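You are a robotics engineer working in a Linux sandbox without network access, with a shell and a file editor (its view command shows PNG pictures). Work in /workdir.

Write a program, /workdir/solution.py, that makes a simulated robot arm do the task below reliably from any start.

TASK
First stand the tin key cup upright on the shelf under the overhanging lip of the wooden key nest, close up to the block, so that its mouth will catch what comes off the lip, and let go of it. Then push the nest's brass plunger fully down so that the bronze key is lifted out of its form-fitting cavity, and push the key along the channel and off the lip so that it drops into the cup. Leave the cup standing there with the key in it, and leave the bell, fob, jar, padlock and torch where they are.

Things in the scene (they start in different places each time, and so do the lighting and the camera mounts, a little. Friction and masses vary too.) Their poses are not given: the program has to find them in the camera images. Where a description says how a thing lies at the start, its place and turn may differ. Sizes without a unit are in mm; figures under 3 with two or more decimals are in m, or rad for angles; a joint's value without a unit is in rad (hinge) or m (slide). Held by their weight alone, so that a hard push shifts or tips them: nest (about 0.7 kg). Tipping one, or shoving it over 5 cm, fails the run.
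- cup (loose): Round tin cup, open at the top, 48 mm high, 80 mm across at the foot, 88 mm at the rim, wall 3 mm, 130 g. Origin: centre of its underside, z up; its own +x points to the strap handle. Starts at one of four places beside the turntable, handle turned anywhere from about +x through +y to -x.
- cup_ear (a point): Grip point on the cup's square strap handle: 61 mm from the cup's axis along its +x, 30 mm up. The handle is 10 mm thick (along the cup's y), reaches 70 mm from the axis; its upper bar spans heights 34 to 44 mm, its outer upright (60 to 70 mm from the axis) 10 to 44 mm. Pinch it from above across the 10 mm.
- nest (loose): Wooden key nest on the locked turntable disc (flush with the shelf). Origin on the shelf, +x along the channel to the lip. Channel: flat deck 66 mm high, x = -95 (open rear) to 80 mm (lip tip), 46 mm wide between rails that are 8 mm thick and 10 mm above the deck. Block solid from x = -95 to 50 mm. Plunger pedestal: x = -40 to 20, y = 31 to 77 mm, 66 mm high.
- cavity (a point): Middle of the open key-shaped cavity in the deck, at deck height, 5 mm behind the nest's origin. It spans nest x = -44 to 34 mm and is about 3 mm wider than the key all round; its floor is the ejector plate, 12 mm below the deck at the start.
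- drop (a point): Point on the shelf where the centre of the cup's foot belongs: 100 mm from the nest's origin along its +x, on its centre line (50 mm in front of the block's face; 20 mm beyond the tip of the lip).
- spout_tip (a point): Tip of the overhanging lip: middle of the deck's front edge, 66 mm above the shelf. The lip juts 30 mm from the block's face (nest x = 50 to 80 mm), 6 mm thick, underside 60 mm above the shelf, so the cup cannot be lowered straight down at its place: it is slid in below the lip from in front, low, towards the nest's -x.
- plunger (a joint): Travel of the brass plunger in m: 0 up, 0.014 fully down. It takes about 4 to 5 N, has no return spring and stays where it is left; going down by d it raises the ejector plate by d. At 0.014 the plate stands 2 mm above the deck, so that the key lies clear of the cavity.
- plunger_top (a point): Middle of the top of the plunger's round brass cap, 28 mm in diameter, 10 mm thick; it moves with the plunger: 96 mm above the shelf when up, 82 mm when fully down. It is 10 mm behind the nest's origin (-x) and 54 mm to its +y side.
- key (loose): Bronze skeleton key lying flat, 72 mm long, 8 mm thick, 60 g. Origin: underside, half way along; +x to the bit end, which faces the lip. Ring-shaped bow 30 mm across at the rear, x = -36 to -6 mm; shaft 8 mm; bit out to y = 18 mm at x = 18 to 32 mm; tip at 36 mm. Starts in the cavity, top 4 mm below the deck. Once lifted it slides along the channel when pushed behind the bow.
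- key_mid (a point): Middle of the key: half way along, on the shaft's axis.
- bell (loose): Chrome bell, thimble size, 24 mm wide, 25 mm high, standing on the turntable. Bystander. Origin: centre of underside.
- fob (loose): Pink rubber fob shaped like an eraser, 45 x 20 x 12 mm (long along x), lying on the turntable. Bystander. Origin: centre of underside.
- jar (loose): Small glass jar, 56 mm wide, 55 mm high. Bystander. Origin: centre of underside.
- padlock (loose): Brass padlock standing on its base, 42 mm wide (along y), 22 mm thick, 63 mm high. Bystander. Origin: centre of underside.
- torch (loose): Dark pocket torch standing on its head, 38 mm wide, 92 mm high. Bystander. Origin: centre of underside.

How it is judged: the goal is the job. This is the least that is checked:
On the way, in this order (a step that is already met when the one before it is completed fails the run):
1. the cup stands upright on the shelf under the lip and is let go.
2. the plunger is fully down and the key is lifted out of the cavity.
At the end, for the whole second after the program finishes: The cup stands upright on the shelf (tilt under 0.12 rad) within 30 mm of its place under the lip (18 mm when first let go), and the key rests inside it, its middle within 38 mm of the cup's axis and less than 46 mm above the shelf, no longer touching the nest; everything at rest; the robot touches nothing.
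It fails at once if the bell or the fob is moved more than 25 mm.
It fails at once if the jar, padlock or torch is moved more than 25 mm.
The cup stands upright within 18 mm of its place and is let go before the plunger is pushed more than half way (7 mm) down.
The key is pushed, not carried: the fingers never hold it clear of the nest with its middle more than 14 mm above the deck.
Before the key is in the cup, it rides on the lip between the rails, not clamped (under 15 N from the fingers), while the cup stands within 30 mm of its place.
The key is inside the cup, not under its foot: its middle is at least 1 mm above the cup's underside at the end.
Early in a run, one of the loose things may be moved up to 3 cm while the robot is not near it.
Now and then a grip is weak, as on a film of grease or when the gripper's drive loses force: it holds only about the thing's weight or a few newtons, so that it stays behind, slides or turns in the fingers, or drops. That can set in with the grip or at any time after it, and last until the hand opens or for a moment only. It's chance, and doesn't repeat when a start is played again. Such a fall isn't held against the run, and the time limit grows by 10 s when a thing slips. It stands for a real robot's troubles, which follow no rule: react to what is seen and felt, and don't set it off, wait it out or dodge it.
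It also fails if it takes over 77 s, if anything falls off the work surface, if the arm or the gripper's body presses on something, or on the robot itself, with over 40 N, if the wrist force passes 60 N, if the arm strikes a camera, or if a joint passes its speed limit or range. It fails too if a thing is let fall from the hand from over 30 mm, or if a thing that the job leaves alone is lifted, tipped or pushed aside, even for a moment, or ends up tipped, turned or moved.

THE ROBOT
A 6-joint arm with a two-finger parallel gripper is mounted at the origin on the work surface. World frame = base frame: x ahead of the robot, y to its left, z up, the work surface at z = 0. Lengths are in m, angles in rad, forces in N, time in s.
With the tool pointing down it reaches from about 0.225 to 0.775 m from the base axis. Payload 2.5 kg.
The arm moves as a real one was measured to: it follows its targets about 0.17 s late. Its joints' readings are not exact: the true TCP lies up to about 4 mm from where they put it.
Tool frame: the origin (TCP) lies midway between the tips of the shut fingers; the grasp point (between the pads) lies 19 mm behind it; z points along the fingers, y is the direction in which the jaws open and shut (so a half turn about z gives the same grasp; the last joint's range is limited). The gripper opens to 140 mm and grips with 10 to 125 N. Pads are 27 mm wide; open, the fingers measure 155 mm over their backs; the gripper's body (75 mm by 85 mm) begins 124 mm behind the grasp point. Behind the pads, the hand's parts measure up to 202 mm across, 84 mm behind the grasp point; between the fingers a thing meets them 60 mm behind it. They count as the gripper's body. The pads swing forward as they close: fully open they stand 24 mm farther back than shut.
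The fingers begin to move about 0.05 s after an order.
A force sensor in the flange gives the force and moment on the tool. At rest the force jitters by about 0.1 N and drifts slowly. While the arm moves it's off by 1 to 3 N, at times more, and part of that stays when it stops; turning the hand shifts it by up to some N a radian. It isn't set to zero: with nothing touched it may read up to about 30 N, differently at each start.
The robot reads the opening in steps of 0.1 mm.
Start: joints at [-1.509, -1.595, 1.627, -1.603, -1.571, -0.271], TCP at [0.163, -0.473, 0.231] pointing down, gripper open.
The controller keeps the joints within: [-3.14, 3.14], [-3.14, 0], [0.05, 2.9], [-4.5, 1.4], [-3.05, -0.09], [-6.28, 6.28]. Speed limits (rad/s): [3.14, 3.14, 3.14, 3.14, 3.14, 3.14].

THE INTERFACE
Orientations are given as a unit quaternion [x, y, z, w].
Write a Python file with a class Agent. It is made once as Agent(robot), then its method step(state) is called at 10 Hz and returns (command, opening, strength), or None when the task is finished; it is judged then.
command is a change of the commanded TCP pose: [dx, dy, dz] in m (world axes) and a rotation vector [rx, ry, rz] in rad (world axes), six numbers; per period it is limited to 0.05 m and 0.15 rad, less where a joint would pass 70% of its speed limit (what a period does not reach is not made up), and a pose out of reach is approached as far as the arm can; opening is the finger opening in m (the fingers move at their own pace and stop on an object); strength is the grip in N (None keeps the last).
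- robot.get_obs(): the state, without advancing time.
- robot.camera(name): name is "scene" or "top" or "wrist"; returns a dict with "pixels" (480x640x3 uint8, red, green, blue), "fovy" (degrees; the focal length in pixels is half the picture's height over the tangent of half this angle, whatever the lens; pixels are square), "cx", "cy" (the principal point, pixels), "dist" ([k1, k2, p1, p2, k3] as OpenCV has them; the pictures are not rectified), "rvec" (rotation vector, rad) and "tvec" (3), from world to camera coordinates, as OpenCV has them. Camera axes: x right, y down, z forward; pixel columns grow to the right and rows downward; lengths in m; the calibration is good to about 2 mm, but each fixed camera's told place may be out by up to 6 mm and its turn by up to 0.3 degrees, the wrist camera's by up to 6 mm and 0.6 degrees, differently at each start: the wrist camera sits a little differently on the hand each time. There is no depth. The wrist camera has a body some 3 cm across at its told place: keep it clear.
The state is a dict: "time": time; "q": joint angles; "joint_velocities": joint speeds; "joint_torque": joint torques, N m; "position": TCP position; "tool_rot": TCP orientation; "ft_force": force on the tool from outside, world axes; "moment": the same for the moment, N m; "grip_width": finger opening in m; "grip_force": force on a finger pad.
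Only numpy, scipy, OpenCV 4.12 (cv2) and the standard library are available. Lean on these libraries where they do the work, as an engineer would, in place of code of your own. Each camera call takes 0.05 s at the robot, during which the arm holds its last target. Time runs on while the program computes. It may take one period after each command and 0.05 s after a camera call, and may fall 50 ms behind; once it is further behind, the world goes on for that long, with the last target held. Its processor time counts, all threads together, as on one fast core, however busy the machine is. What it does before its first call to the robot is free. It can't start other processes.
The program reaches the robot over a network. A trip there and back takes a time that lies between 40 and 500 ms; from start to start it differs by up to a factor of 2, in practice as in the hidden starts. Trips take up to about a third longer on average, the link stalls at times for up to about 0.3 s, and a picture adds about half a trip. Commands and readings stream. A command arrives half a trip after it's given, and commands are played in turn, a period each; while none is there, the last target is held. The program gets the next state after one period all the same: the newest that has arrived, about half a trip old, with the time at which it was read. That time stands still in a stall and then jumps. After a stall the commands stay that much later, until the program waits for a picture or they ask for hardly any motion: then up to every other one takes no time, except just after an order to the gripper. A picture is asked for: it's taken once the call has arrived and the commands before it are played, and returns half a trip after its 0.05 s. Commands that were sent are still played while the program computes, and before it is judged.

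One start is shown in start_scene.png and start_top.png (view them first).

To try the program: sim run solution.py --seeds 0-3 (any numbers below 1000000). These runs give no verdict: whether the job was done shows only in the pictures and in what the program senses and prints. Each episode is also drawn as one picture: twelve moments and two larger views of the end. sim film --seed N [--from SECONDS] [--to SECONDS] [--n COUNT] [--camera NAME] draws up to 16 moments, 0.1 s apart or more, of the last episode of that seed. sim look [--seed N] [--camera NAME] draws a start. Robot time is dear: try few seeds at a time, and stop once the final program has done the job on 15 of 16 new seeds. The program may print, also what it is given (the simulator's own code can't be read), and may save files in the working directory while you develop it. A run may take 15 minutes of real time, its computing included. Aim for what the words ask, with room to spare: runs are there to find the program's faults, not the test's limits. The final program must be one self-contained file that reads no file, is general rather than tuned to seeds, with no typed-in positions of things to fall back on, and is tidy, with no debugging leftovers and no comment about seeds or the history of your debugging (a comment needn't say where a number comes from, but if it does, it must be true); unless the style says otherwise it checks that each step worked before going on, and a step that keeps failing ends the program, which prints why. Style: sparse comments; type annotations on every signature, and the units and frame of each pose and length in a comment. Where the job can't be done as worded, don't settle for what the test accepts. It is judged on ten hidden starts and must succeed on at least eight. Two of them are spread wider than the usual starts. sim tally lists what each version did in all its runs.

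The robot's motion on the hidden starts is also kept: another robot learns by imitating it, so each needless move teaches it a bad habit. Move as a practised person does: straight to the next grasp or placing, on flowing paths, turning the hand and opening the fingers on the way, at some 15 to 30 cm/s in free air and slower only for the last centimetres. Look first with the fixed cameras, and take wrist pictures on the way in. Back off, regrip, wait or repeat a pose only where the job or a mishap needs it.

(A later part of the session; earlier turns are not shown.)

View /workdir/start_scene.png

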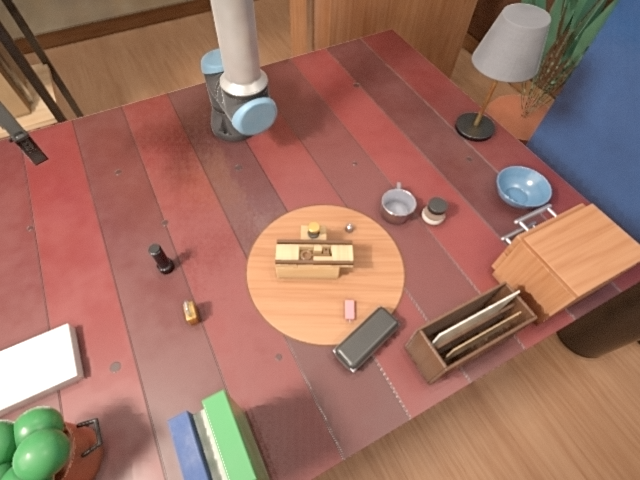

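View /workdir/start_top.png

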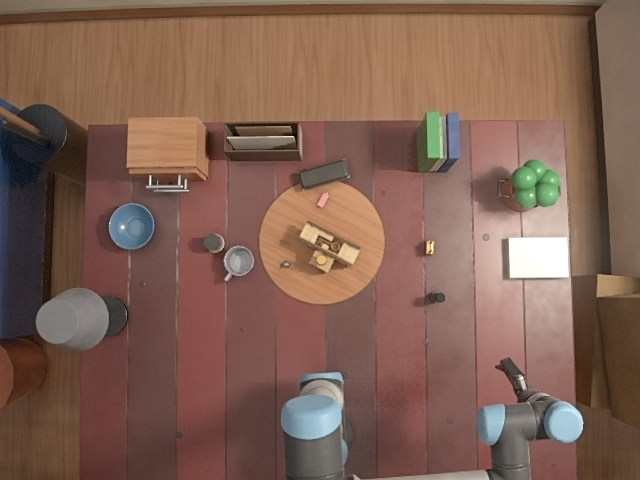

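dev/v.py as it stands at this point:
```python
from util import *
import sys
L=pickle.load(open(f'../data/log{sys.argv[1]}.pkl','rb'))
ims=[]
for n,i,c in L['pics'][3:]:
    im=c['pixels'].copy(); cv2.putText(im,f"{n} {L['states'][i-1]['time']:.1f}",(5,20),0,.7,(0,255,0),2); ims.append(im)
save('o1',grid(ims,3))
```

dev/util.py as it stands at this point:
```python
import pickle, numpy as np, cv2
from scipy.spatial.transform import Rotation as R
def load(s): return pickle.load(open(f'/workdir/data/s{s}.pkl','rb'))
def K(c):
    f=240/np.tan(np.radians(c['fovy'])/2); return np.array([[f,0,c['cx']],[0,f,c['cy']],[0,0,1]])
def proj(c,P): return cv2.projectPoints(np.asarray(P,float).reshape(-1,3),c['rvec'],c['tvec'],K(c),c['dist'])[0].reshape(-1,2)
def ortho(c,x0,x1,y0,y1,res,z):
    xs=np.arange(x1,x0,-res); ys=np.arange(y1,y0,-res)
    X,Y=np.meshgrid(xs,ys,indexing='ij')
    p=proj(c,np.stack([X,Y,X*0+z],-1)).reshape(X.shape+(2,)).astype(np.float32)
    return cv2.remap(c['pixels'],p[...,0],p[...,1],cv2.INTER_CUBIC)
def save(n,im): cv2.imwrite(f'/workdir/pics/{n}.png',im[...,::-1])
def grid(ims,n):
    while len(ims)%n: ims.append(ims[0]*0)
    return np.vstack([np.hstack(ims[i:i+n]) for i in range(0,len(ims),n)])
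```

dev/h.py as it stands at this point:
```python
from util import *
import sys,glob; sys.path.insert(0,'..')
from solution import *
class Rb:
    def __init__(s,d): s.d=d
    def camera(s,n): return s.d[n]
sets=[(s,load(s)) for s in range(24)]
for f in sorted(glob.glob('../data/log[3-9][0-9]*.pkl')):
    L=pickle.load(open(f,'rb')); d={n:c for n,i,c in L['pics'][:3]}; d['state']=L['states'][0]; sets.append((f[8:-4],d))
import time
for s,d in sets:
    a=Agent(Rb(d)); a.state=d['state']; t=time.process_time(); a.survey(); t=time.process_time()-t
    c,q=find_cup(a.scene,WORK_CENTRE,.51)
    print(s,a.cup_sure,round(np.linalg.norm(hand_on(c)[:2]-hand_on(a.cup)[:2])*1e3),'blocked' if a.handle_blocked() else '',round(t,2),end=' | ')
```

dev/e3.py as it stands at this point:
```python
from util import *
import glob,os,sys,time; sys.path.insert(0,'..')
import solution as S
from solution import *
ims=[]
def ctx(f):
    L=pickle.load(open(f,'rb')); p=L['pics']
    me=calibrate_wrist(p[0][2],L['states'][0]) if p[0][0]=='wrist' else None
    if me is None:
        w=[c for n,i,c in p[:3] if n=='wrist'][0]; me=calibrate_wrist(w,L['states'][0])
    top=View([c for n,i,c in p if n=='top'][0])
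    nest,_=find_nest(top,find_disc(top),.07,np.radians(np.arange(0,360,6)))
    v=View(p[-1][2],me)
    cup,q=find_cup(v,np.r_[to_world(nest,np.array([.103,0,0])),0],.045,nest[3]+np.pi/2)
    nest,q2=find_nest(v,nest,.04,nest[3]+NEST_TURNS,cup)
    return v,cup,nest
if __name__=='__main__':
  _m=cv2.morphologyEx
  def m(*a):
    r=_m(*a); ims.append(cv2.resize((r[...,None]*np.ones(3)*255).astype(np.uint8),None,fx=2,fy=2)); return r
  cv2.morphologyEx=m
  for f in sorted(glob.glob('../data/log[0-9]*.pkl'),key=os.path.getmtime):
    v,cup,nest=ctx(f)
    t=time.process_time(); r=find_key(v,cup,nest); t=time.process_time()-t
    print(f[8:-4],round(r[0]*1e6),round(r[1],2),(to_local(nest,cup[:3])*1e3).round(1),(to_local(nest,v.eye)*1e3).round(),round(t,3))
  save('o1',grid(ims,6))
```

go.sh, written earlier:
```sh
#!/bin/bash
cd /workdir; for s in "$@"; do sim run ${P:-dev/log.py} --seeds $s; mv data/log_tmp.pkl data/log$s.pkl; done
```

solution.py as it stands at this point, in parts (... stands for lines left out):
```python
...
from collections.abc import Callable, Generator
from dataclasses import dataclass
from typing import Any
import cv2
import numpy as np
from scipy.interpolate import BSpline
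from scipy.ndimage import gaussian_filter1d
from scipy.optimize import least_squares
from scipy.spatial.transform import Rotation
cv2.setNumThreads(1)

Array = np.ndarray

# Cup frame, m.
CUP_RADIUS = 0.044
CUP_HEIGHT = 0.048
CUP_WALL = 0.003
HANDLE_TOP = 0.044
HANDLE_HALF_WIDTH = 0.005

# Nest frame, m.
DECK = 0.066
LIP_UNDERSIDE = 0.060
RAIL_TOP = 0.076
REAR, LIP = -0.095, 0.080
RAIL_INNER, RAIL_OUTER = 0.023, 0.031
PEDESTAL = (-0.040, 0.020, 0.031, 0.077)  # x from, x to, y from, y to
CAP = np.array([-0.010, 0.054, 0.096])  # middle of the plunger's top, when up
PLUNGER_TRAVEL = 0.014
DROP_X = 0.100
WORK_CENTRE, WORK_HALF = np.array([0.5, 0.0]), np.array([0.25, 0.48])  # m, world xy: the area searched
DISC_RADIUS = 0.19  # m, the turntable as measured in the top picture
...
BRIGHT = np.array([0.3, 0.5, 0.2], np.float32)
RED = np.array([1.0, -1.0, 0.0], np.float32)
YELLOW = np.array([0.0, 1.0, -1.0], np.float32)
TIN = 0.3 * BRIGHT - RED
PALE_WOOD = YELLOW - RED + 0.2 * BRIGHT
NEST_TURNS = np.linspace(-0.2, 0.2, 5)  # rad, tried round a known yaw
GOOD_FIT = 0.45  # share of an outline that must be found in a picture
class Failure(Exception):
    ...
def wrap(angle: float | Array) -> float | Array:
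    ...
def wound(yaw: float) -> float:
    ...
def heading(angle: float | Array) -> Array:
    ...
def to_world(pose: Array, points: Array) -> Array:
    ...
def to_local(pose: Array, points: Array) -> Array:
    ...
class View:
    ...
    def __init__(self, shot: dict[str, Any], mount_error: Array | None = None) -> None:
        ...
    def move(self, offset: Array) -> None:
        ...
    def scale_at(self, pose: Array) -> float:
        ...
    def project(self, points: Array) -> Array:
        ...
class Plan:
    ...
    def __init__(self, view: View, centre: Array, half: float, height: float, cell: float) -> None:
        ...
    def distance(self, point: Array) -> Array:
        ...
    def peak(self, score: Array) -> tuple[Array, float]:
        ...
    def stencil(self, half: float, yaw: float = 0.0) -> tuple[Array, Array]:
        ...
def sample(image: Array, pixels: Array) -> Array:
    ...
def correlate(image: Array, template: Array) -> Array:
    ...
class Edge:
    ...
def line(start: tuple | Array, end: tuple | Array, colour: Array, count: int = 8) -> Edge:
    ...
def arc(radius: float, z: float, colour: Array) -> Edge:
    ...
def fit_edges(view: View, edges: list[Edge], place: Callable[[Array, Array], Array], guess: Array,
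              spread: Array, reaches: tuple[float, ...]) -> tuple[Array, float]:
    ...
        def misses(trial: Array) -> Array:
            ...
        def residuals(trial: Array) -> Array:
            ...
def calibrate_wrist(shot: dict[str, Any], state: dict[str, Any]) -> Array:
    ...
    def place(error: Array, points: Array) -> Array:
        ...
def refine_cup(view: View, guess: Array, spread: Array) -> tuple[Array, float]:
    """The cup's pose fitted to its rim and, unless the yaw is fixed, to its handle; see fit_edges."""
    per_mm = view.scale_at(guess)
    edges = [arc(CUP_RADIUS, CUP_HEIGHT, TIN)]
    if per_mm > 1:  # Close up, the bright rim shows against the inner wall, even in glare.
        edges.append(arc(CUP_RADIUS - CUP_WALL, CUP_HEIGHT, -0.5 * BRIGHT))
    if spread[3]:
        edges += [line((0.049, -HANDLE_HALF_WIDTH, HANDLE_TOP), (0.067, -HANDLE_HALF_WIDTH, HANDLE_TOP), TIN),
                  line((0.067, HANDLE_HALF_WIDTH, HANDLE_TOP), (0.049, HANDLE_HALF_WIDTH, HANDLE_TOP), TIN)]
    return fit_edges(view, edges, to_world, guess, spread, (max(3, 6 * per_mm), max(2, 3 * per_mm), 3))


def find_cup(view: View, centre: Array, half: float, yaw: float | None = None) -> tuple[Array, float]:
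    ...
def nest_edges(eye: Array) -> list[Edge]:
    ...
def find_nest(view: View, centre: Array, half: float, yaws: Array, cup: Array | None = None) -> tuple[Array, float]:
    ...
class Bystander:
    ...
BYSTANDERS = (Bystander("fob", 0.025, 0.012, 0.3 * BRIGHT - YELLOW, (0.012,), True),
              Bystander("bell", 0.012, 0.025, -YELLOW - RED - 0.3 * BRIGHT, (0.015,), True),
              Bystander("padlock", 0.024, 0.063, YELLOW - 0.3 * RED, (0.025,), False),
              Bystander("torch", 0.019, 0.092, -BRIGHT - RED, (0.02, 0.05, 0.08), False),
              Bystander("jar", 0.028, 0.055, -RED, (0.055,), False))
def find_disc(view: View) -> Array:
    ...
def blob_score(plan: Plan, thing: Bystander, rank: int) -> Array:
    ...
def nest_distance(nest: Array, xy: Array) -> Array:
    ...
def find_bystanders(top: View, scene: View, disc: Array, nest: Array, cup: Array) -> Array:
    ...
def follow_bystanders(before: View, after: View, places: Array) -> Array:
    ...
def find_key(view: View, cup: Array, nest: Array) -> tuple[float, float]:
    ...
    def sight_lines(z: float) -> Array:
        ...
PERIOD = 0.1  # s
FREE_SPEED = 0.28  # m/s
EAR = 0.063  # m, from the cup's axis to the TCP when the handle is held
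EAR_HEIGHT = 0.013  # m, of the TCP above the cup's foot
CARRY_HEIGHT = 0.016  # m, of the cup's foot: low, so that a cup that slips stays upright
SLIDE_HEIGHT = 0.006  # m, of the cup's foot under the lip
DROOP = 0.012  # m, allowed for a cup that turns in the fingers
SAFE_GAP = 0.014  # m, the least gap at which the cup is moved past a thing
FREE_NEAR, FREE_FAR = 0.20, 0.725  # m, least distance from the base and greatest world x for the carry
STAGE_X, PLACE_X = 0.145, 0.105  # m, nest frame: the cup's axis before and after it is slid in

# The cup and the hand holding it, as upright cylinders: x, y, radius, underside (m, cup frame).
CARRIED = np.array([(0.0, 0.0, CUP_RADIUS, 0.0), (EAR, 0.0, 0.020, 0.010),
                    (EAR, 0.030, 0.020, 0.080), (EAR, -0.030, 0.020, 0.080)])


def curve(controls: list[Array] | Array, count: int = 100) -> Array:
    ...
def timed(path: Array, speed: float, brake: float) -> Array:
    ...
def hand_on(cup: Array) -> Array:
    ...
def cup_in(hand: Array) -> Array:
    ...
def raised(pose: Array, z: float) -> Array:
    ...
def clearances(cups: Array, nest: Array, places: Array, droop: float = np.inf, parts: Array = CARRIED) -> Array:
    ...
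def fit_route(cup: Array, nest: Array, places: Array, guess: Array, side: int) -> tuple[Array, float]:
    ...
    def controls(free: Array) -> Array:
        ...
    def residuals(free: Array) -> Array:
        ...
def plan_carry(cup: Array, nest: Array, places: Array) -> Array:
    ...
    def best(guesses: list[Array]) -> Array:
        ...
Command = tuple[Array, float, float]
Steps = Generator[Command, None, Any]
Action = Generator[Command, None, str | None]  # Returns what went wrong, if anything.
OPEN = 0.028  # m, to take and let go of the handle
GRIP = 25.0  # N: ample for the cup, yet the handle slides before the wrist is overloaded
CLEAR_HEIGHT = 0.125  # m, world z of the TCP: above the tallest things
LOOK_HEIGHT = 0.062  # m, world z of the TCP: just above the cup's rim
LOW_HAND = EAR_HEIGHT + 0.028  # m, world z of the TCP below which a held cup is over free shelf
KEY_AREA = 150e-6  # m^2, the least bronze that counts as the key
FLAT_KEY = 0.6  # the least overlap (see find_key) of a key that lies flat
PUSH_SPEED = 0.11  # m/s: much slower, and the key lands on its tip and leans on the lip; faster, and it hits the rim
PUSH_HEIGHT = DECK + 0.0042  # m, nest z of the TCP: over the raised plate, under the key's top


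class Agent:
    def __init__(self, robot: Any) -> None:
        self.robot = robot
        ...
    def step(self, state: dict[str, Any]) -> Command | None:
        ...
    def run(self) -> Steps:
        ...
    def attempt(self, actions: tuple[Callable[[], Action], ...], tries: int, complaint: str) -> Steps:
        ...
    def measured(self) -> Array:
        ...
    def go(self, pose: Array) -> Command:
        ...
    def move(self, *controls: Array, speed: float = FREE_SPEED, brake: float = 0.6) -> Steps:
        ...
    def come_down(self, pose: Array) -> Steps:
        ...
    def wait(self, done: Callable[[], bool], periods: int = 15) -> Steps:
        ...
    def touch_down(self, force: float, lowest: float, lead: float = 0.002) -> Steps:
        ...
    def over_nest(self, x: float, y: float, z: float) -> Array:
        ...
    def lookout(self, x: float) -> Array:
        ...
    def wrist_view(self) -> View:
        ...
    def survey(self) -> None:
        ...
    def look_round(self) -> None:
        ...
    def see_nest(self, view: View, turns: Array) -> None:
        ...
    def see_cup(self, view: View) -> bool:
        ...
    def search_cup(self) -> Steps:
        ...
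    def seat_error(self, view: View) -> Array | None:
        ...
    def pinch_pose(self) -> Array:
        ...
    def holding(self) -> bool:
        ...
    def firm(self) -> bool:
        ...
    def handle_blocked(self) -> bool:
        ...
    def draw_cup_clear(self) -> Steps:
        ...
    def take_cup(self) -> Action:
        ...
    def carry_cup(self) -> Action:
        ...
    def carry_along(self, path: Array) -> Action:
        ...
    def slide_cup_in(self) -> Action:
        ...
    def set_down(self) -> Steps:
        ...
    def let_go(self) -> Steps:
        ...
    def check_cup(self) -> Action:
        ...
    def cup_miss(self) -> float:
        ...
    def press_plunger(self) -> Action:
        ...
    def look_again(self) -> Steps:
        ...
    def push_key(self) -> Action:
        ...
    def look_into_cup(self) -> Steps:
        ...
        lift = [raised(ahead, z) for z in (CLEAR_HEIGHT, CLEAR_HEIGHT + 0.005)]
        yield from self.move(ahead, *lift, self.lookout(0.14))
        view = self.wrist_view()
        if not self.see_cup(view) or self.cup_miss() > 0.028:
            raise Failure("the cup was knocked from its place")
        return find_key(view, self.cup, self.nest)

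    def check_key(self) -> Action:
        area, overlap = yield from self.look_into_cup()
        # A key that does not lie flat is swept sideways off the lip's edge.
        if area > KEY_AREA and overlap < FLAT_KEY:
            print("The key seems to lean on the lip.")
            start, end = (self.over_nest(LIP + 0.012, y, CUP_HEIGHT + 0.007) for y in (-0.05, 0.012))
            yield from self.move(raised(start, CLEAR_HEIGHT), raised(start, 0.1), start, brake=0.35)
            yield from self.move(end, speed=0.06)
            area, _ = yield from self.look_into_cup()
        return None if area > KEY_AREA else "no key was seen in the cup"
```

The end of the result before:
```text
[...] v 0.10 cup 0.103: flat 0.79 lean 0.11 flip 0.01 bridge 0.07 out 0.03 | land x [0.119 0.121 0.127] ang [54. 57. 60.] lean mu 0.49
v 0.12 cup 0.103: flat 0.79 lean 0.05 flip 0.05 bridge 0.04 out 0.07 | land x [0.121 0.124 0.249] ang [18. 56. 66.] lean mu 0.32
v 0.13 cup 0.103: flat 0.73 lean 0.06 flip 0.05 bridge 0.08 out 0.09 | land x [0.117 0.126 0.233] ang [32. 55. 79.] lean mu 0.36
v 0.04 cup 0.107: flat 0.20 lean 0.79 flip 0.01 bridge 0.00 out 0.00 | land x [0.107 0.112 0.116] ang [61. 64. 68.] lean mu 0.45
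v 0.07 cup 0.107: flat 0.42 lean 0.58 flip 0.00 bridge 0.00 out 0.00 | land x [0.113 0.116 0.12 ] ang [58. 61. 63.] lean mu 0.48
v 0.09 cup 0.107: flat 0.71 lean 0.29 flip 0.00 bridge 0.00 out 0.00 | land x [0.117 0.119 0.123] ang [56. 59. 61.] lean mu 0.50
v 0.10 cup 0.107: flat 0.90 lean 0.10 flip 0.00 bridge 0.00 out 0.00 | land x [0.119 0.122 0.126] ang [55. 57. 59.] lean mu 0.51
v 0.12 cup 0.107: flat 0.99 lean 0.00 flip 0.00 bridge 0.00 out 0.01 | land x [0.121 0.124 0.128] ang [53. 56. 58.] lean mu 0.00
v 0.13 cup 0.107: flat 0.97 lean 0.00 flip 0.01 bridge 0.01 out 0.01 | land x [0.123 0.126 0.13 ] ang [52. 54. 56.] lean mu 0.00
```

```bash
cd /workdir && python3 - <<'EOF'
s=open('solution.py').read()
def R(a,b):
    global s
    assert s.count(a)==1,(s.count(a),a)
    s=s.replace(a,b)
R("STAGE_X, PLACE_X = 0.145, 0.105","STAGE_X, PLACE_X = 0.145, 0.106")
R("PUSH_SPEED = 0.11  # m/s: much slower, and the key lands on its tip and leans on the lip; faster, and it hits the rim",
  "PUSH_SPEED = 0.095  # m/s: a slow key may land on its tip and lean on the lip, a fast one may hit the rim")
open('solution.py','w').write(s)
EOF
(cat dev/log.py; cat <<'EOF'
S.PUSH_SPEED=0.12; S.PLACE_X=0.103
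_t=S.timed
S.timed=lambda p,s,b:_t(p,s,0.06 if s==0.12 else b)
EOF
) > dev/f2.py; P=dev/f2.py dev/go.sh 40; cd dev; python3 v.py 40
```

View /workdir/pics/o1.png

```text
seed 40: ran (24.87 s, 0.73 s of it while the program computed)
  peaks (forces smoothed over 0.04 s; joint_speed as a share of its limit): {'wrist_N': 23.97, 'joint_speed': 0.29}
  printed:
      nest 0.66 [12.2 10.5  0.   0. ]
      cup 1.0 [429.7 347.    0.  248. ]
      cup 0.74 [426.2 353.2   0.  250.5]
      cup 0.93 [ 3.  23.8  0.   0. ]
      nest 0.69 [-0.2  0.1  0.  -0.4]
      route zmax 16.0 gap 21.7 alpha 78.03
    At 7.5 s the grip went weak.
      cup 0.49 [2.  4.8 0.  0. ]
      nest 0.69 [ 0.1 -0.   0.  -0. ]
      route zmax 16.0 gap 21.69 alpha 78.14
      held 0.6 [0.4 0.3 1.8 0. ]
      nest 0.83 [1.7 1.4 0.  0. ]
      nest 0.8 [ 1.1 -0.6  0.  -0. ]
      cup 0.65 [ 1.  -0.4  0.   0. ]
      cup 0.7 [-0.7  0.7  0.   0. ]
      key 740.0 0.39 cup at [103.    1.3   0.1] nest z -0.11
    The key seems to lean on the lip.
      cup 0.71 [-0.5  0.3  0.   0. ]
      key 904.0 0.83 cup at [103.1   2.    0.1] nest z -0.11
    Done: the key lies in the cup.
seed 40 drawn, picture: /workdir/pics/film_46_40.png
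1 run
```

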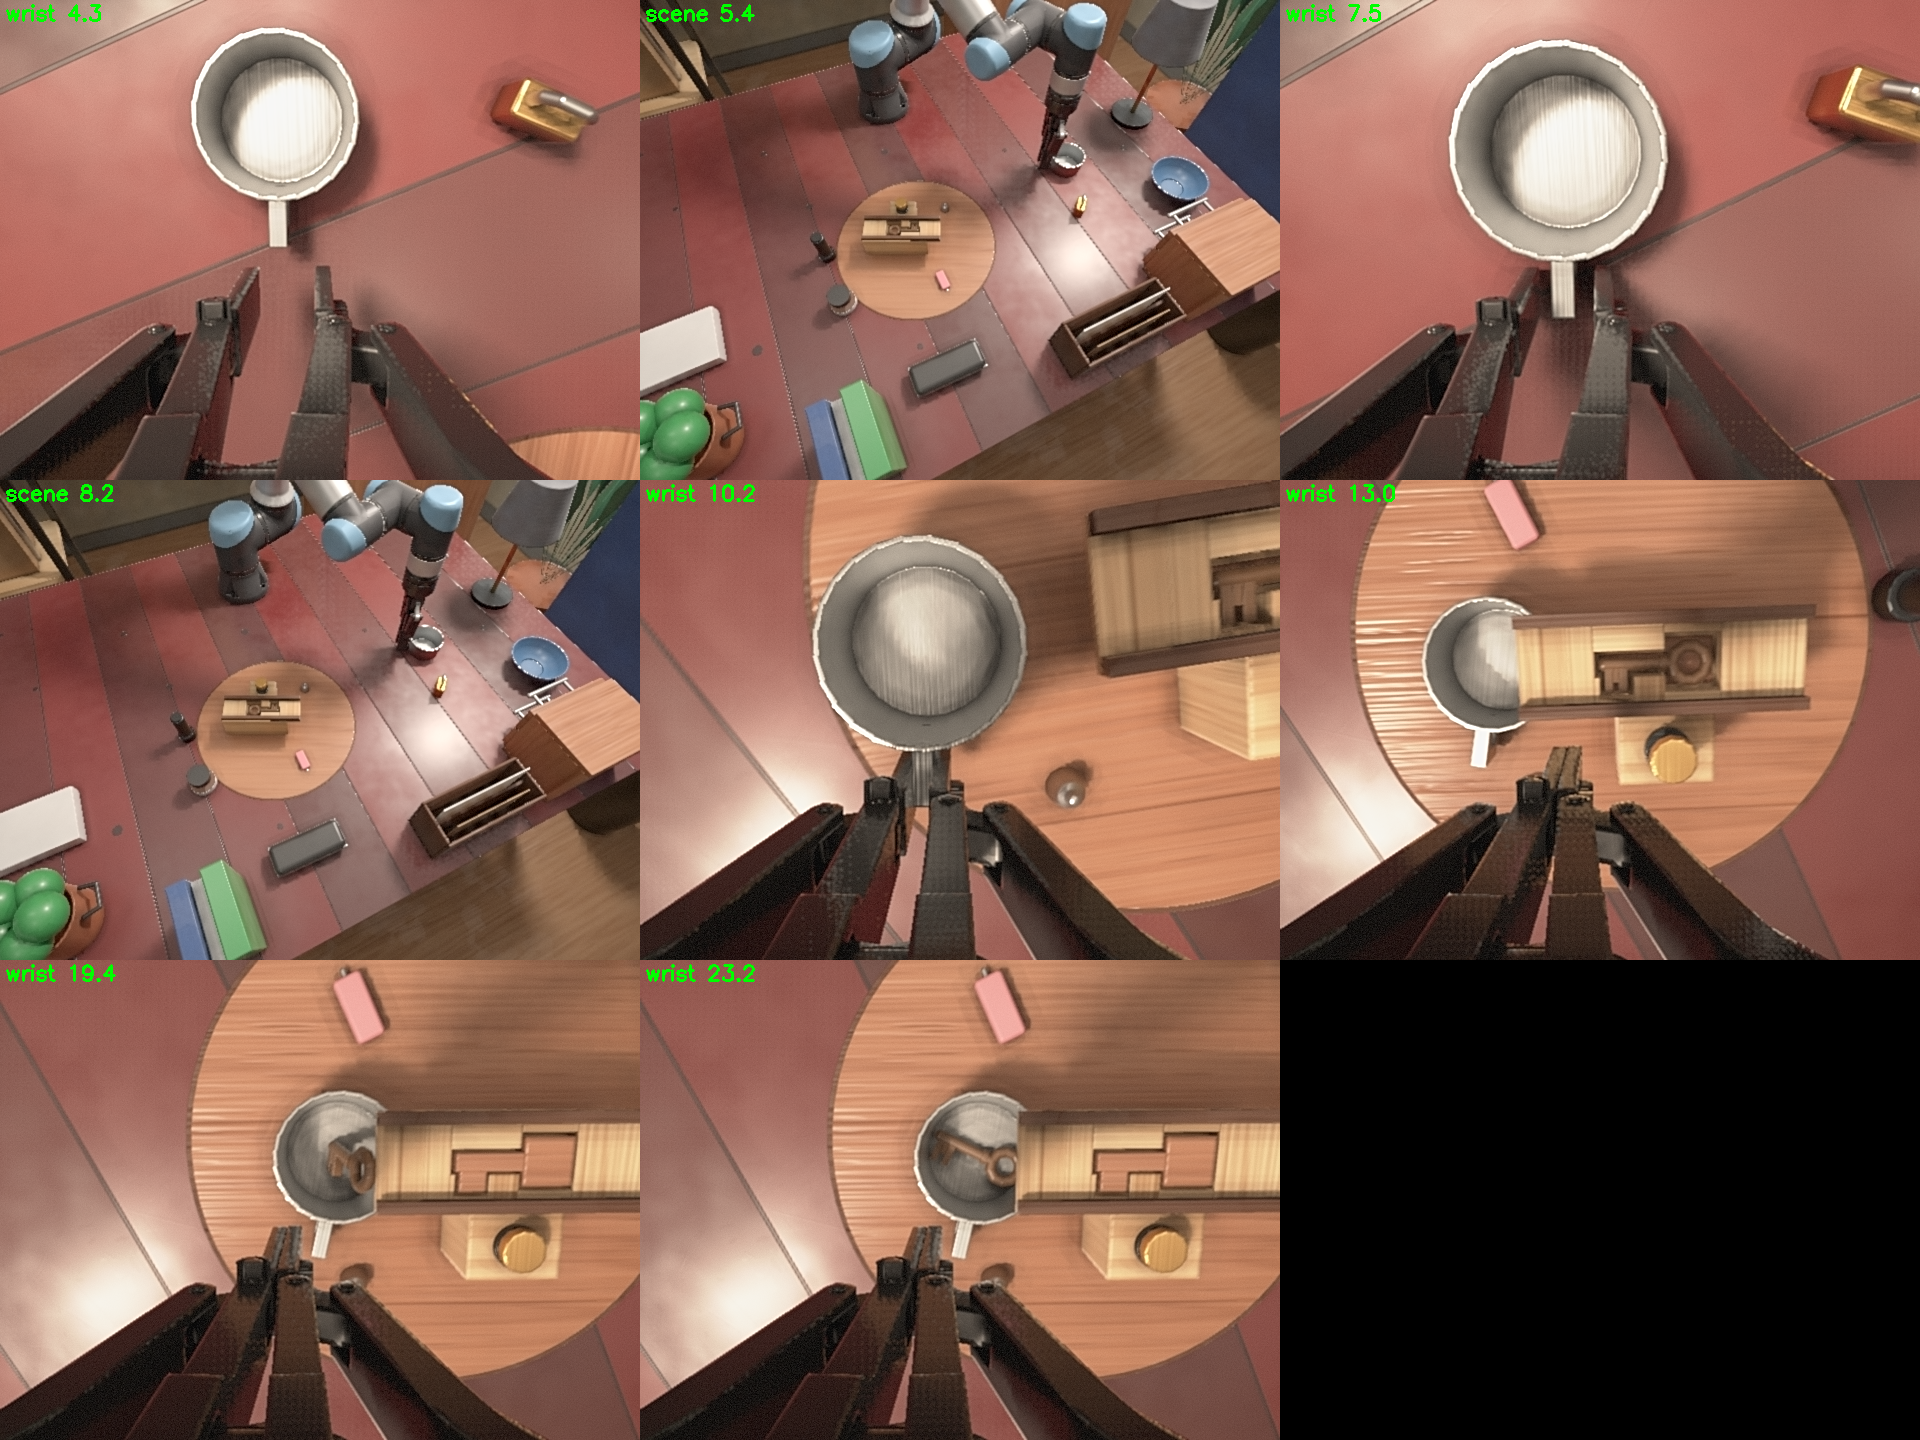

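```bash
cd /workdir && cat > dev/rp.py <<'EOF'
import sys,pickle,numpy as np
exec(open('/workdir/dev/log.py').read().split('class Rob')[0])
S.PUSH_SPEED=0.12; S.PLACE_X=0.103
_t=S.timed
S.timed=lambda p,s,b:_t(p,s,0.06 if s==0.12 else b)
L=pickle.load(open(sys.argv[1],'rb'))
class Rb:
    k=0;i=0
    def camera(s,n):
        m,i,c=L['pics'][s.k]; assert m==n; s.k+=1; s.i=i-1; return c
    def get_obs(s): return L['states'][s.i]
r=Rb(); a=S.Agent(r)
while r.i<len(L['states']):
    if a.step(L['states'][r.i]) is None: break
    r.i+=1
EOF
python3 dev/rp.py data/log40.pkl | grep -E "cup|held"; sed -i 's/(max(3, 6 \* per_mm), max(2, 3 \* per_mm), 3))/(max(3, 6 * per_mm), max(2, 3 * per_mm), max(3, 2 * per_mm)))/' solution.py; echo; python3 dev/rp.py data/log40.pkl | grep -E "cup|held"; grep -n "2 \* per_mm" solution.py
```

```text
  cup 1.0 [429.7 347.    0.  248. ]
  cup 0.74 [426.2 353.2   0.  250.5]
  cup 0.93 [ 3.  23.8  0.   0. ]
  cup 0.55 [ 5.2 -6.   0.   0. ]
  held 0.6 [0.4 0.3 1.8 0. ]
  cup 0.65 [ 1.1 -0.4  0.   0. ]
  cup 0.7 [-0.7  0.7  0.   0. ]
  key 740.0 0.39 cup at [103.    1.3   0.1] nest z -0.11
  cup 0.71 [-0.5  0.3  0.   0. ]
  key 905.0 0.83 cup at [103.1   2.    0.1] nest z -0.11
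Done: the key lies in the cup.

  cup 1.0 [429.7 347.    0.  248. ]
  cup 0.74 [426.2 353.2   0.  250.5]
  cup 0.97 [ 3.  23.8  0.   0. ]
  cup 0.71 [ 5.2 -6.   0.   0. ]
  held 0.71 [0.4 0.3 2.  0. ]
  cup 0.65 [ 1.  -0.4  0.   0. ]
  cup 0.7 [-0.7  0.7  0.   0. ]
  key 740.0 0.39 cup at [103.    1.3   0.1] nest z -0.11
  cup 0.71 [-0.5  0.4  0.   0. ]
  key 905.0 0.83 cup at [103.1   2.    0.1] nest z -0.11
Done: the key lies in the cup.
237:    return fit_edges(view, edges, to_world, guess, spread, (max(3, 6 * per_mm), max(2, 3 * per_mm), max(3, 2 * per_mm)))
```

```bash
cd /workdir/dev && cat > e5.py <<'EOF'
from util import *
import sys; sys.path.insert(0,'..')
from solution import *
np.set_printoptions(precision=1,suppress=True,linewidth=250)
for s,ks in ((40,(3,5)),(21,(5,)),(33,(3,)),(34,(3,))):
  L=pickle.load(open(f'../data/log{s}.pkl','rb')); p=L['pics']
  me=calibrate_wrist([c for n,i,c in p[:3] if n=='wrist'][0],L['states'][0])
  for k in ks:
    n,i,c=p[k]; v=View(c,me); T=L['targets'][i-2]
    cup,q=find_cup(v,cup_in(T[:4]),.045,cup_in(T[:4])[3]); print(s,k,n,round(q,2),'px/mm',round(v.scale_at(cup),2),'eye z',round(v.eye[2],3))
    rs=np.arange(.037,.049,.0001); an=np.linspace(.3,2*np.pi-.3,30)
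    pts=to_world(cup,np.dstack([rs[None,:,None]*heading(an)[:,None],np.full((30,len(rs)),.048)]).reshape(-1,3))
    pr=sample(v.log,v.project(pts).reshape(30,-1,2))
    for col in (TIN,-BRIGHT):
        print('  ',rs[gaussian_filter1d(-pr@col,3,axis=1,order=1).argmax(1)]*1e3)
EOF
python3 e5.py
```

```text
40 3 wrist 0.97 px/mm 1.55 eye z 0.303
   [44.6 44.8 44.1 44.2 44.3 44.4 44.  43.7 43.6 43.7 43.7 43.5 43.6 43.8 44.1 44.  43.9 44.  44.3 44.5 43.9 43.9 44.  44.  43.8 43.7 43.7 43.8 44.1 43.9]
   [41.5 41.3 40.8 41.  41.3 41.8 41.2 41.2 41.3 41.5 41.8 41.2 41.1 41.2 41.5 41.2 41.  41.1 41.3 41.5 41.1 41.  41.2 41.5 41.1 41.2 41.2 41.6 41.9 41. ]
40 5 wrist 0.65 px/mm 1.94 eye z 0.242
   [44.8 44.7 44.3 44.3 44.4 44.7 44.2 44.  44.  44.  43.7 43.7 43.7 43.9 44.4 43.9 44.  44.2 44.5 44.6 44.  44.2 44.1 44.3 43.9 43.9 43.8 44.  44.3 43.9]
   [45.9 41.3 41.3 41.5 41.8 42.1 41.5 41.6 41.8 42.1 41.9 41.6 41.5 41.9 42.  41.5 41.5 41.7 41.8 41.8 41.6 41.6 41.8 42.1 41.5 41.7 41.7 42.1 42.1 41.5]
21 5 wrist 0.97 px/mm 1.59 eye z 0.296
   [44.3 44.2 44.1 43.9 43.7 43.9 43.4 43.4 43.5 43.7 44.  43.5 43.7 44.  44.3 43.9 43.7 43.8 43.9 44.  43.5 43.6 43.7 43.9 43.6 43.5 43.6 43.9 44.2 43.9]
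   [41.1 41.2 41.  41.2 41.5 41.8 41.1 40.9 41.  41.3 41.3 40.9 41.  41.2 41.5 41.1 41.  41.2 41.4 41.4 41.1 41.1 41.3 41.7 41.2 41.2 41.2 41.4 41.2 40.9]
33 3 wrist 0.87 px/mm 1.57 eye z 0.298
   [44.2 44.1 44.1 44.1 44.2 44.4 43.9 43.6 43.7 43.8 43.9 43.5 43.6 43.8 43.9 44.1 43.9 43.8 44.  44.3 44.1 44.  43.9 43.8 44.1 43.8 43.7 43.9 44.1 41.5]
   [41.9 42.4 41.3 41.2 41.2 41.5 41.2 41.  41.1 41.3 41.8 41.1 41.2 41.4 41.5 41.1 41.  41.1 41.2 41.4 41.1 41.2 41.4 42.  41.4 41.6 41.6 41.9 42.3 39.7]
34 3 wrist 0.89 px/mm 1.62 eye z 0.288
   [43.8 44.  43.7 43.8 43.9 44.3 43.9 43.7 43.8 43.9 43.8 43.6 43.7 43.9 44.1 43.9 43.9 44.  44.1 44.3 44.  43.9 43.9 44.2 44.3 44.  43.9 44.  44.2 43.9]
   [47.5 41.6 41.1 41.2 41.3 41.6 41.2 41.2 41.3 41.6 41.4 41.3 41.4 41.6 42.2 41.6 41.7 41.7 41.3 41.2 40.7 40.6 40.7 41.5 41.3 41.4 41.5 41.7 41.8 41.1]
```

```bash
cd /workdir && python3 - <<'EOF'
s=open('solution.py').read()
def R(a,b):
    global s
    assert s.count(a)==1,(s.count(a),a)
    s=s.replace(a,b)
R("CUP_WALL = 0.003","RIM_WIDTH = 0.0026  # as it shows in the wrist pictures")
s=s.replace("CUP_WALL","RIM_WIDTH")
R("""    return fit_edges(view, edges, to_world, guess, spread, (max(3, 6 * per_mm), max(2, 3 * per_mm), max(3, 2 * per_mm)))
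""","""    reaches = max(3, 6 * per_mm), max(2, 3 * per_mm), max(3, 2.3 * per_mm)
    return fit_edges(view, edges, to_world, guess, spread, reaches)
""")
open('solution.py','w').write(s)
EOF
python3 dev/rp.py data/log40.pkl | grep -E "cup|held"; cd dev; python3 h.py; echo; python3 e3.py
```

```text
  cup 1.0 [429.7 347.    0.  248. ]
  cup 0.74 [426.2 353.2   0.  250.5]
  cup 1.0 [ 3.  23.7  0.   0. ]
  cup 0.96 [ 5.2 -5.9  0.   0. ]
  held 0.87 [0.3 0.4 0.7 0. ]
  cup 0.67 [ 0.7 -0.4  0.   0. ]
  cup 0.76 [-0.6  0.8  0.   0. ]
  key 738.0 0.39 cup at [102.9   1.4   0.1] nest z -0.11
  cup 0.72 [-0.5  0.2  0.   0. ]
  key 903.0 0.83 cup at [102.9   2.    0.1] nest z -0.11
Done: the key lies in the cup.
0 True 0  0.32 | 1 True 2  0.31 | 2 True 1  0.31 | 3 True 4  0.3 | 4 True 5  0.3 | 5 True 3  0.31 | 6 True 1  0.31 | 7 True 2  0.31 | 8 True 3  0.31 | 9 True 5  0.31 | 10 True 2  0.31 | 11 True 1  0.3 | 12 True 4  0.31 | 13 True 2  0.31 | 14 True 1  0.31 | 15 True 5  0.31 | 16 True 2  0.31 | 17 True 1  0.32 | 18 True 2  0.31 | 19 True 1  0.31 | 20 True 2  0.31 | 21 True 3  0.32 | 22 True 3  0.31 | 23 True 4  0.32 | log30 True 3  0.31 | log31 True 2  0.32 | log32 True 2  0.31 | log33 True 1  0.31 | log34 True 3  0.31 | log40 True 5  0.32 | 
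log1 898 0.85 [100.3  -0.9   0. ] [164. -43. 351.] 0.165
log4 1053 0.88 [102.5  -6.5   0. ] [194.  32. 354.] 0.167
log15 942 0.7 [100.6   1.4   0. ] [163. -34. 346.] 0.166
log30 823 0.86 [102.5  -1.8   0. ] [120. -39. 355.] 0.165
log32 811 0.83 [103.7   0.7   0. ] [119. -35. 349.] 0.166
log11 998 0.86 [102.7   0.2   0. ] [145.  38. 354.] 0.168
log31 1046 0.86 [102.2   0.3   0. ] [124. -33. 351.] 0.167
log33 880 0.87 [102.3   0.    0. ] [120. -32. 353.] 0.164
log34 891 0.86 [102.8  -0.4   0. ] [119. -40. 351.] 0.162
log19 894 0.8 [102.8   0.9   0. ] [150.  40. 351.] 0.167
log21 960 0.81 [102.5   2.2   0. ] [120. -31. 349.] 0.161
log40 867 0.83 [101.1   1.2   0. ] [117. -35. 357.] 0.159
```

```bash
cd /workdir && python3 - <<'EOF'
s=open('solution.py').read()
a=s.index("    def check_key(self)")
s=s[:a]+'''    def check_key(self) -> Action:
        area, overlap = yield from self.look_into_cup()
        # A key that does not lie flat is swept sideways off the lip's edge.
        for side in (1, -1):
            if area < KEY_AREA or overlap > FLAT_KEY:
                break
            print("The key seems to lean on the lip.")
            start, end = (self.over_nest(LIP + 0.012, side * y, CUP_HEIGHT + 0.007) for y in (-0.05, 0.012))
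            yield from self.move(raised(start, CLEAR_HEIGHT), raised(start, 0.1), start, brake=0.35)
            yield from self.move(end, speed=0.06)
            area, overlap = yield from self.look_into_cup()
        if area < KEY_AREA:
            return "no key was seen in the cup"
        if overlap <= FLAT_KEY:
            raise Failure("the key is in the cup but does not lie flat")
        return None
'''
open('solution.py','w').write(s)
EOF
awk 'length>120{print FILENAME":"FNR": "length}' solution.py; python3 dev/rp.py data/log40.pkl | tail -2; sim run solution.py --seeds 100-103
```

```text
  key 903.0 0.83 cup at [102.9   2.    0.1] nest z -0.11
Done: the key lies in the cup.
seed 100: ran (18.33 s, 0.61 s of it while the program computed)
  peaks (forces smoothed over 0.04 s; joint_speed as a share of its limit): {'wrist_N': 18.2, 'joint_speed': 0.52}
  printed:
    Done: the key lies in the cup.
seed 101: ran (19.8 s, 1.06 s of it while the program computed)
  peaks (forces smoothed over 0.04 s; joint_speed as a share of its limit): {'wrist_N': 16.01, 'joint_speed': 0.28}
  printed:
    Done: the key lies in the cup.
seed 102: ran (17.59 s, 0.48 s of it while the program computed)
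  peaks (forces smoothed over 0.04 s; joint_speed as a share of its limit): {'wrist_N': 19.59, 'joint_speed': 0.35}
  printed:
    Done: the key lies in the cup.
seed 103: ran (22.27 s, 0.53 s of it while the program computed)
  peaks (forces smoothed over 0.04 s; joint_speed as a share of its limit): {'wrist_N': 18.67, 'joint_speed': 0.39}
  printed:
    At 5.6 s the handle was hemmed in, so the cup was drawn clear.
    Done: the key lies in the cup.
seed 100 drawn, picture: /workdir/pics/film_50_100.png
seed 101 drawn, picture: /workdir/pics/film_50_101.png
seed 102 drawn, picture: /workdir/pics/film_50_102.png
seed 103 drawn, picture: /workdir/pics/film_50_103.png
4 run
```

View /workdir/pics/film_50_103.png

```bash
cd /workdir && cat > dev/ends.py <<'EOF'
import cv2,numpy as np,sys,glob,os
rows=[]
for s in sys.argv[1:]:
    f=max(glob.glob(f'/workdir/pics/film_*_{s}.png'),key=os.path.getmtime); im=cv2.imread(f)
    sc=np.vstack([im[:225,:300],im[450:675,900:]])
    r=np.hstack([sc,im[675:1125,:600]]); cv2.putText(r,s,(310,50),0,1,(0,255,0),2); rows.append(r)
while len(rows)%2: rows.append(0*rows[0])
cv2.imwrite('/workdir/pics/o1.png',np.vstack([np.hstack(rows[i:i+2]) for i in range(0,len(rows),2)]))
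EOF
python3 dev/ends.py 100 101 102 103
```

View /workdir/pics/o1.png

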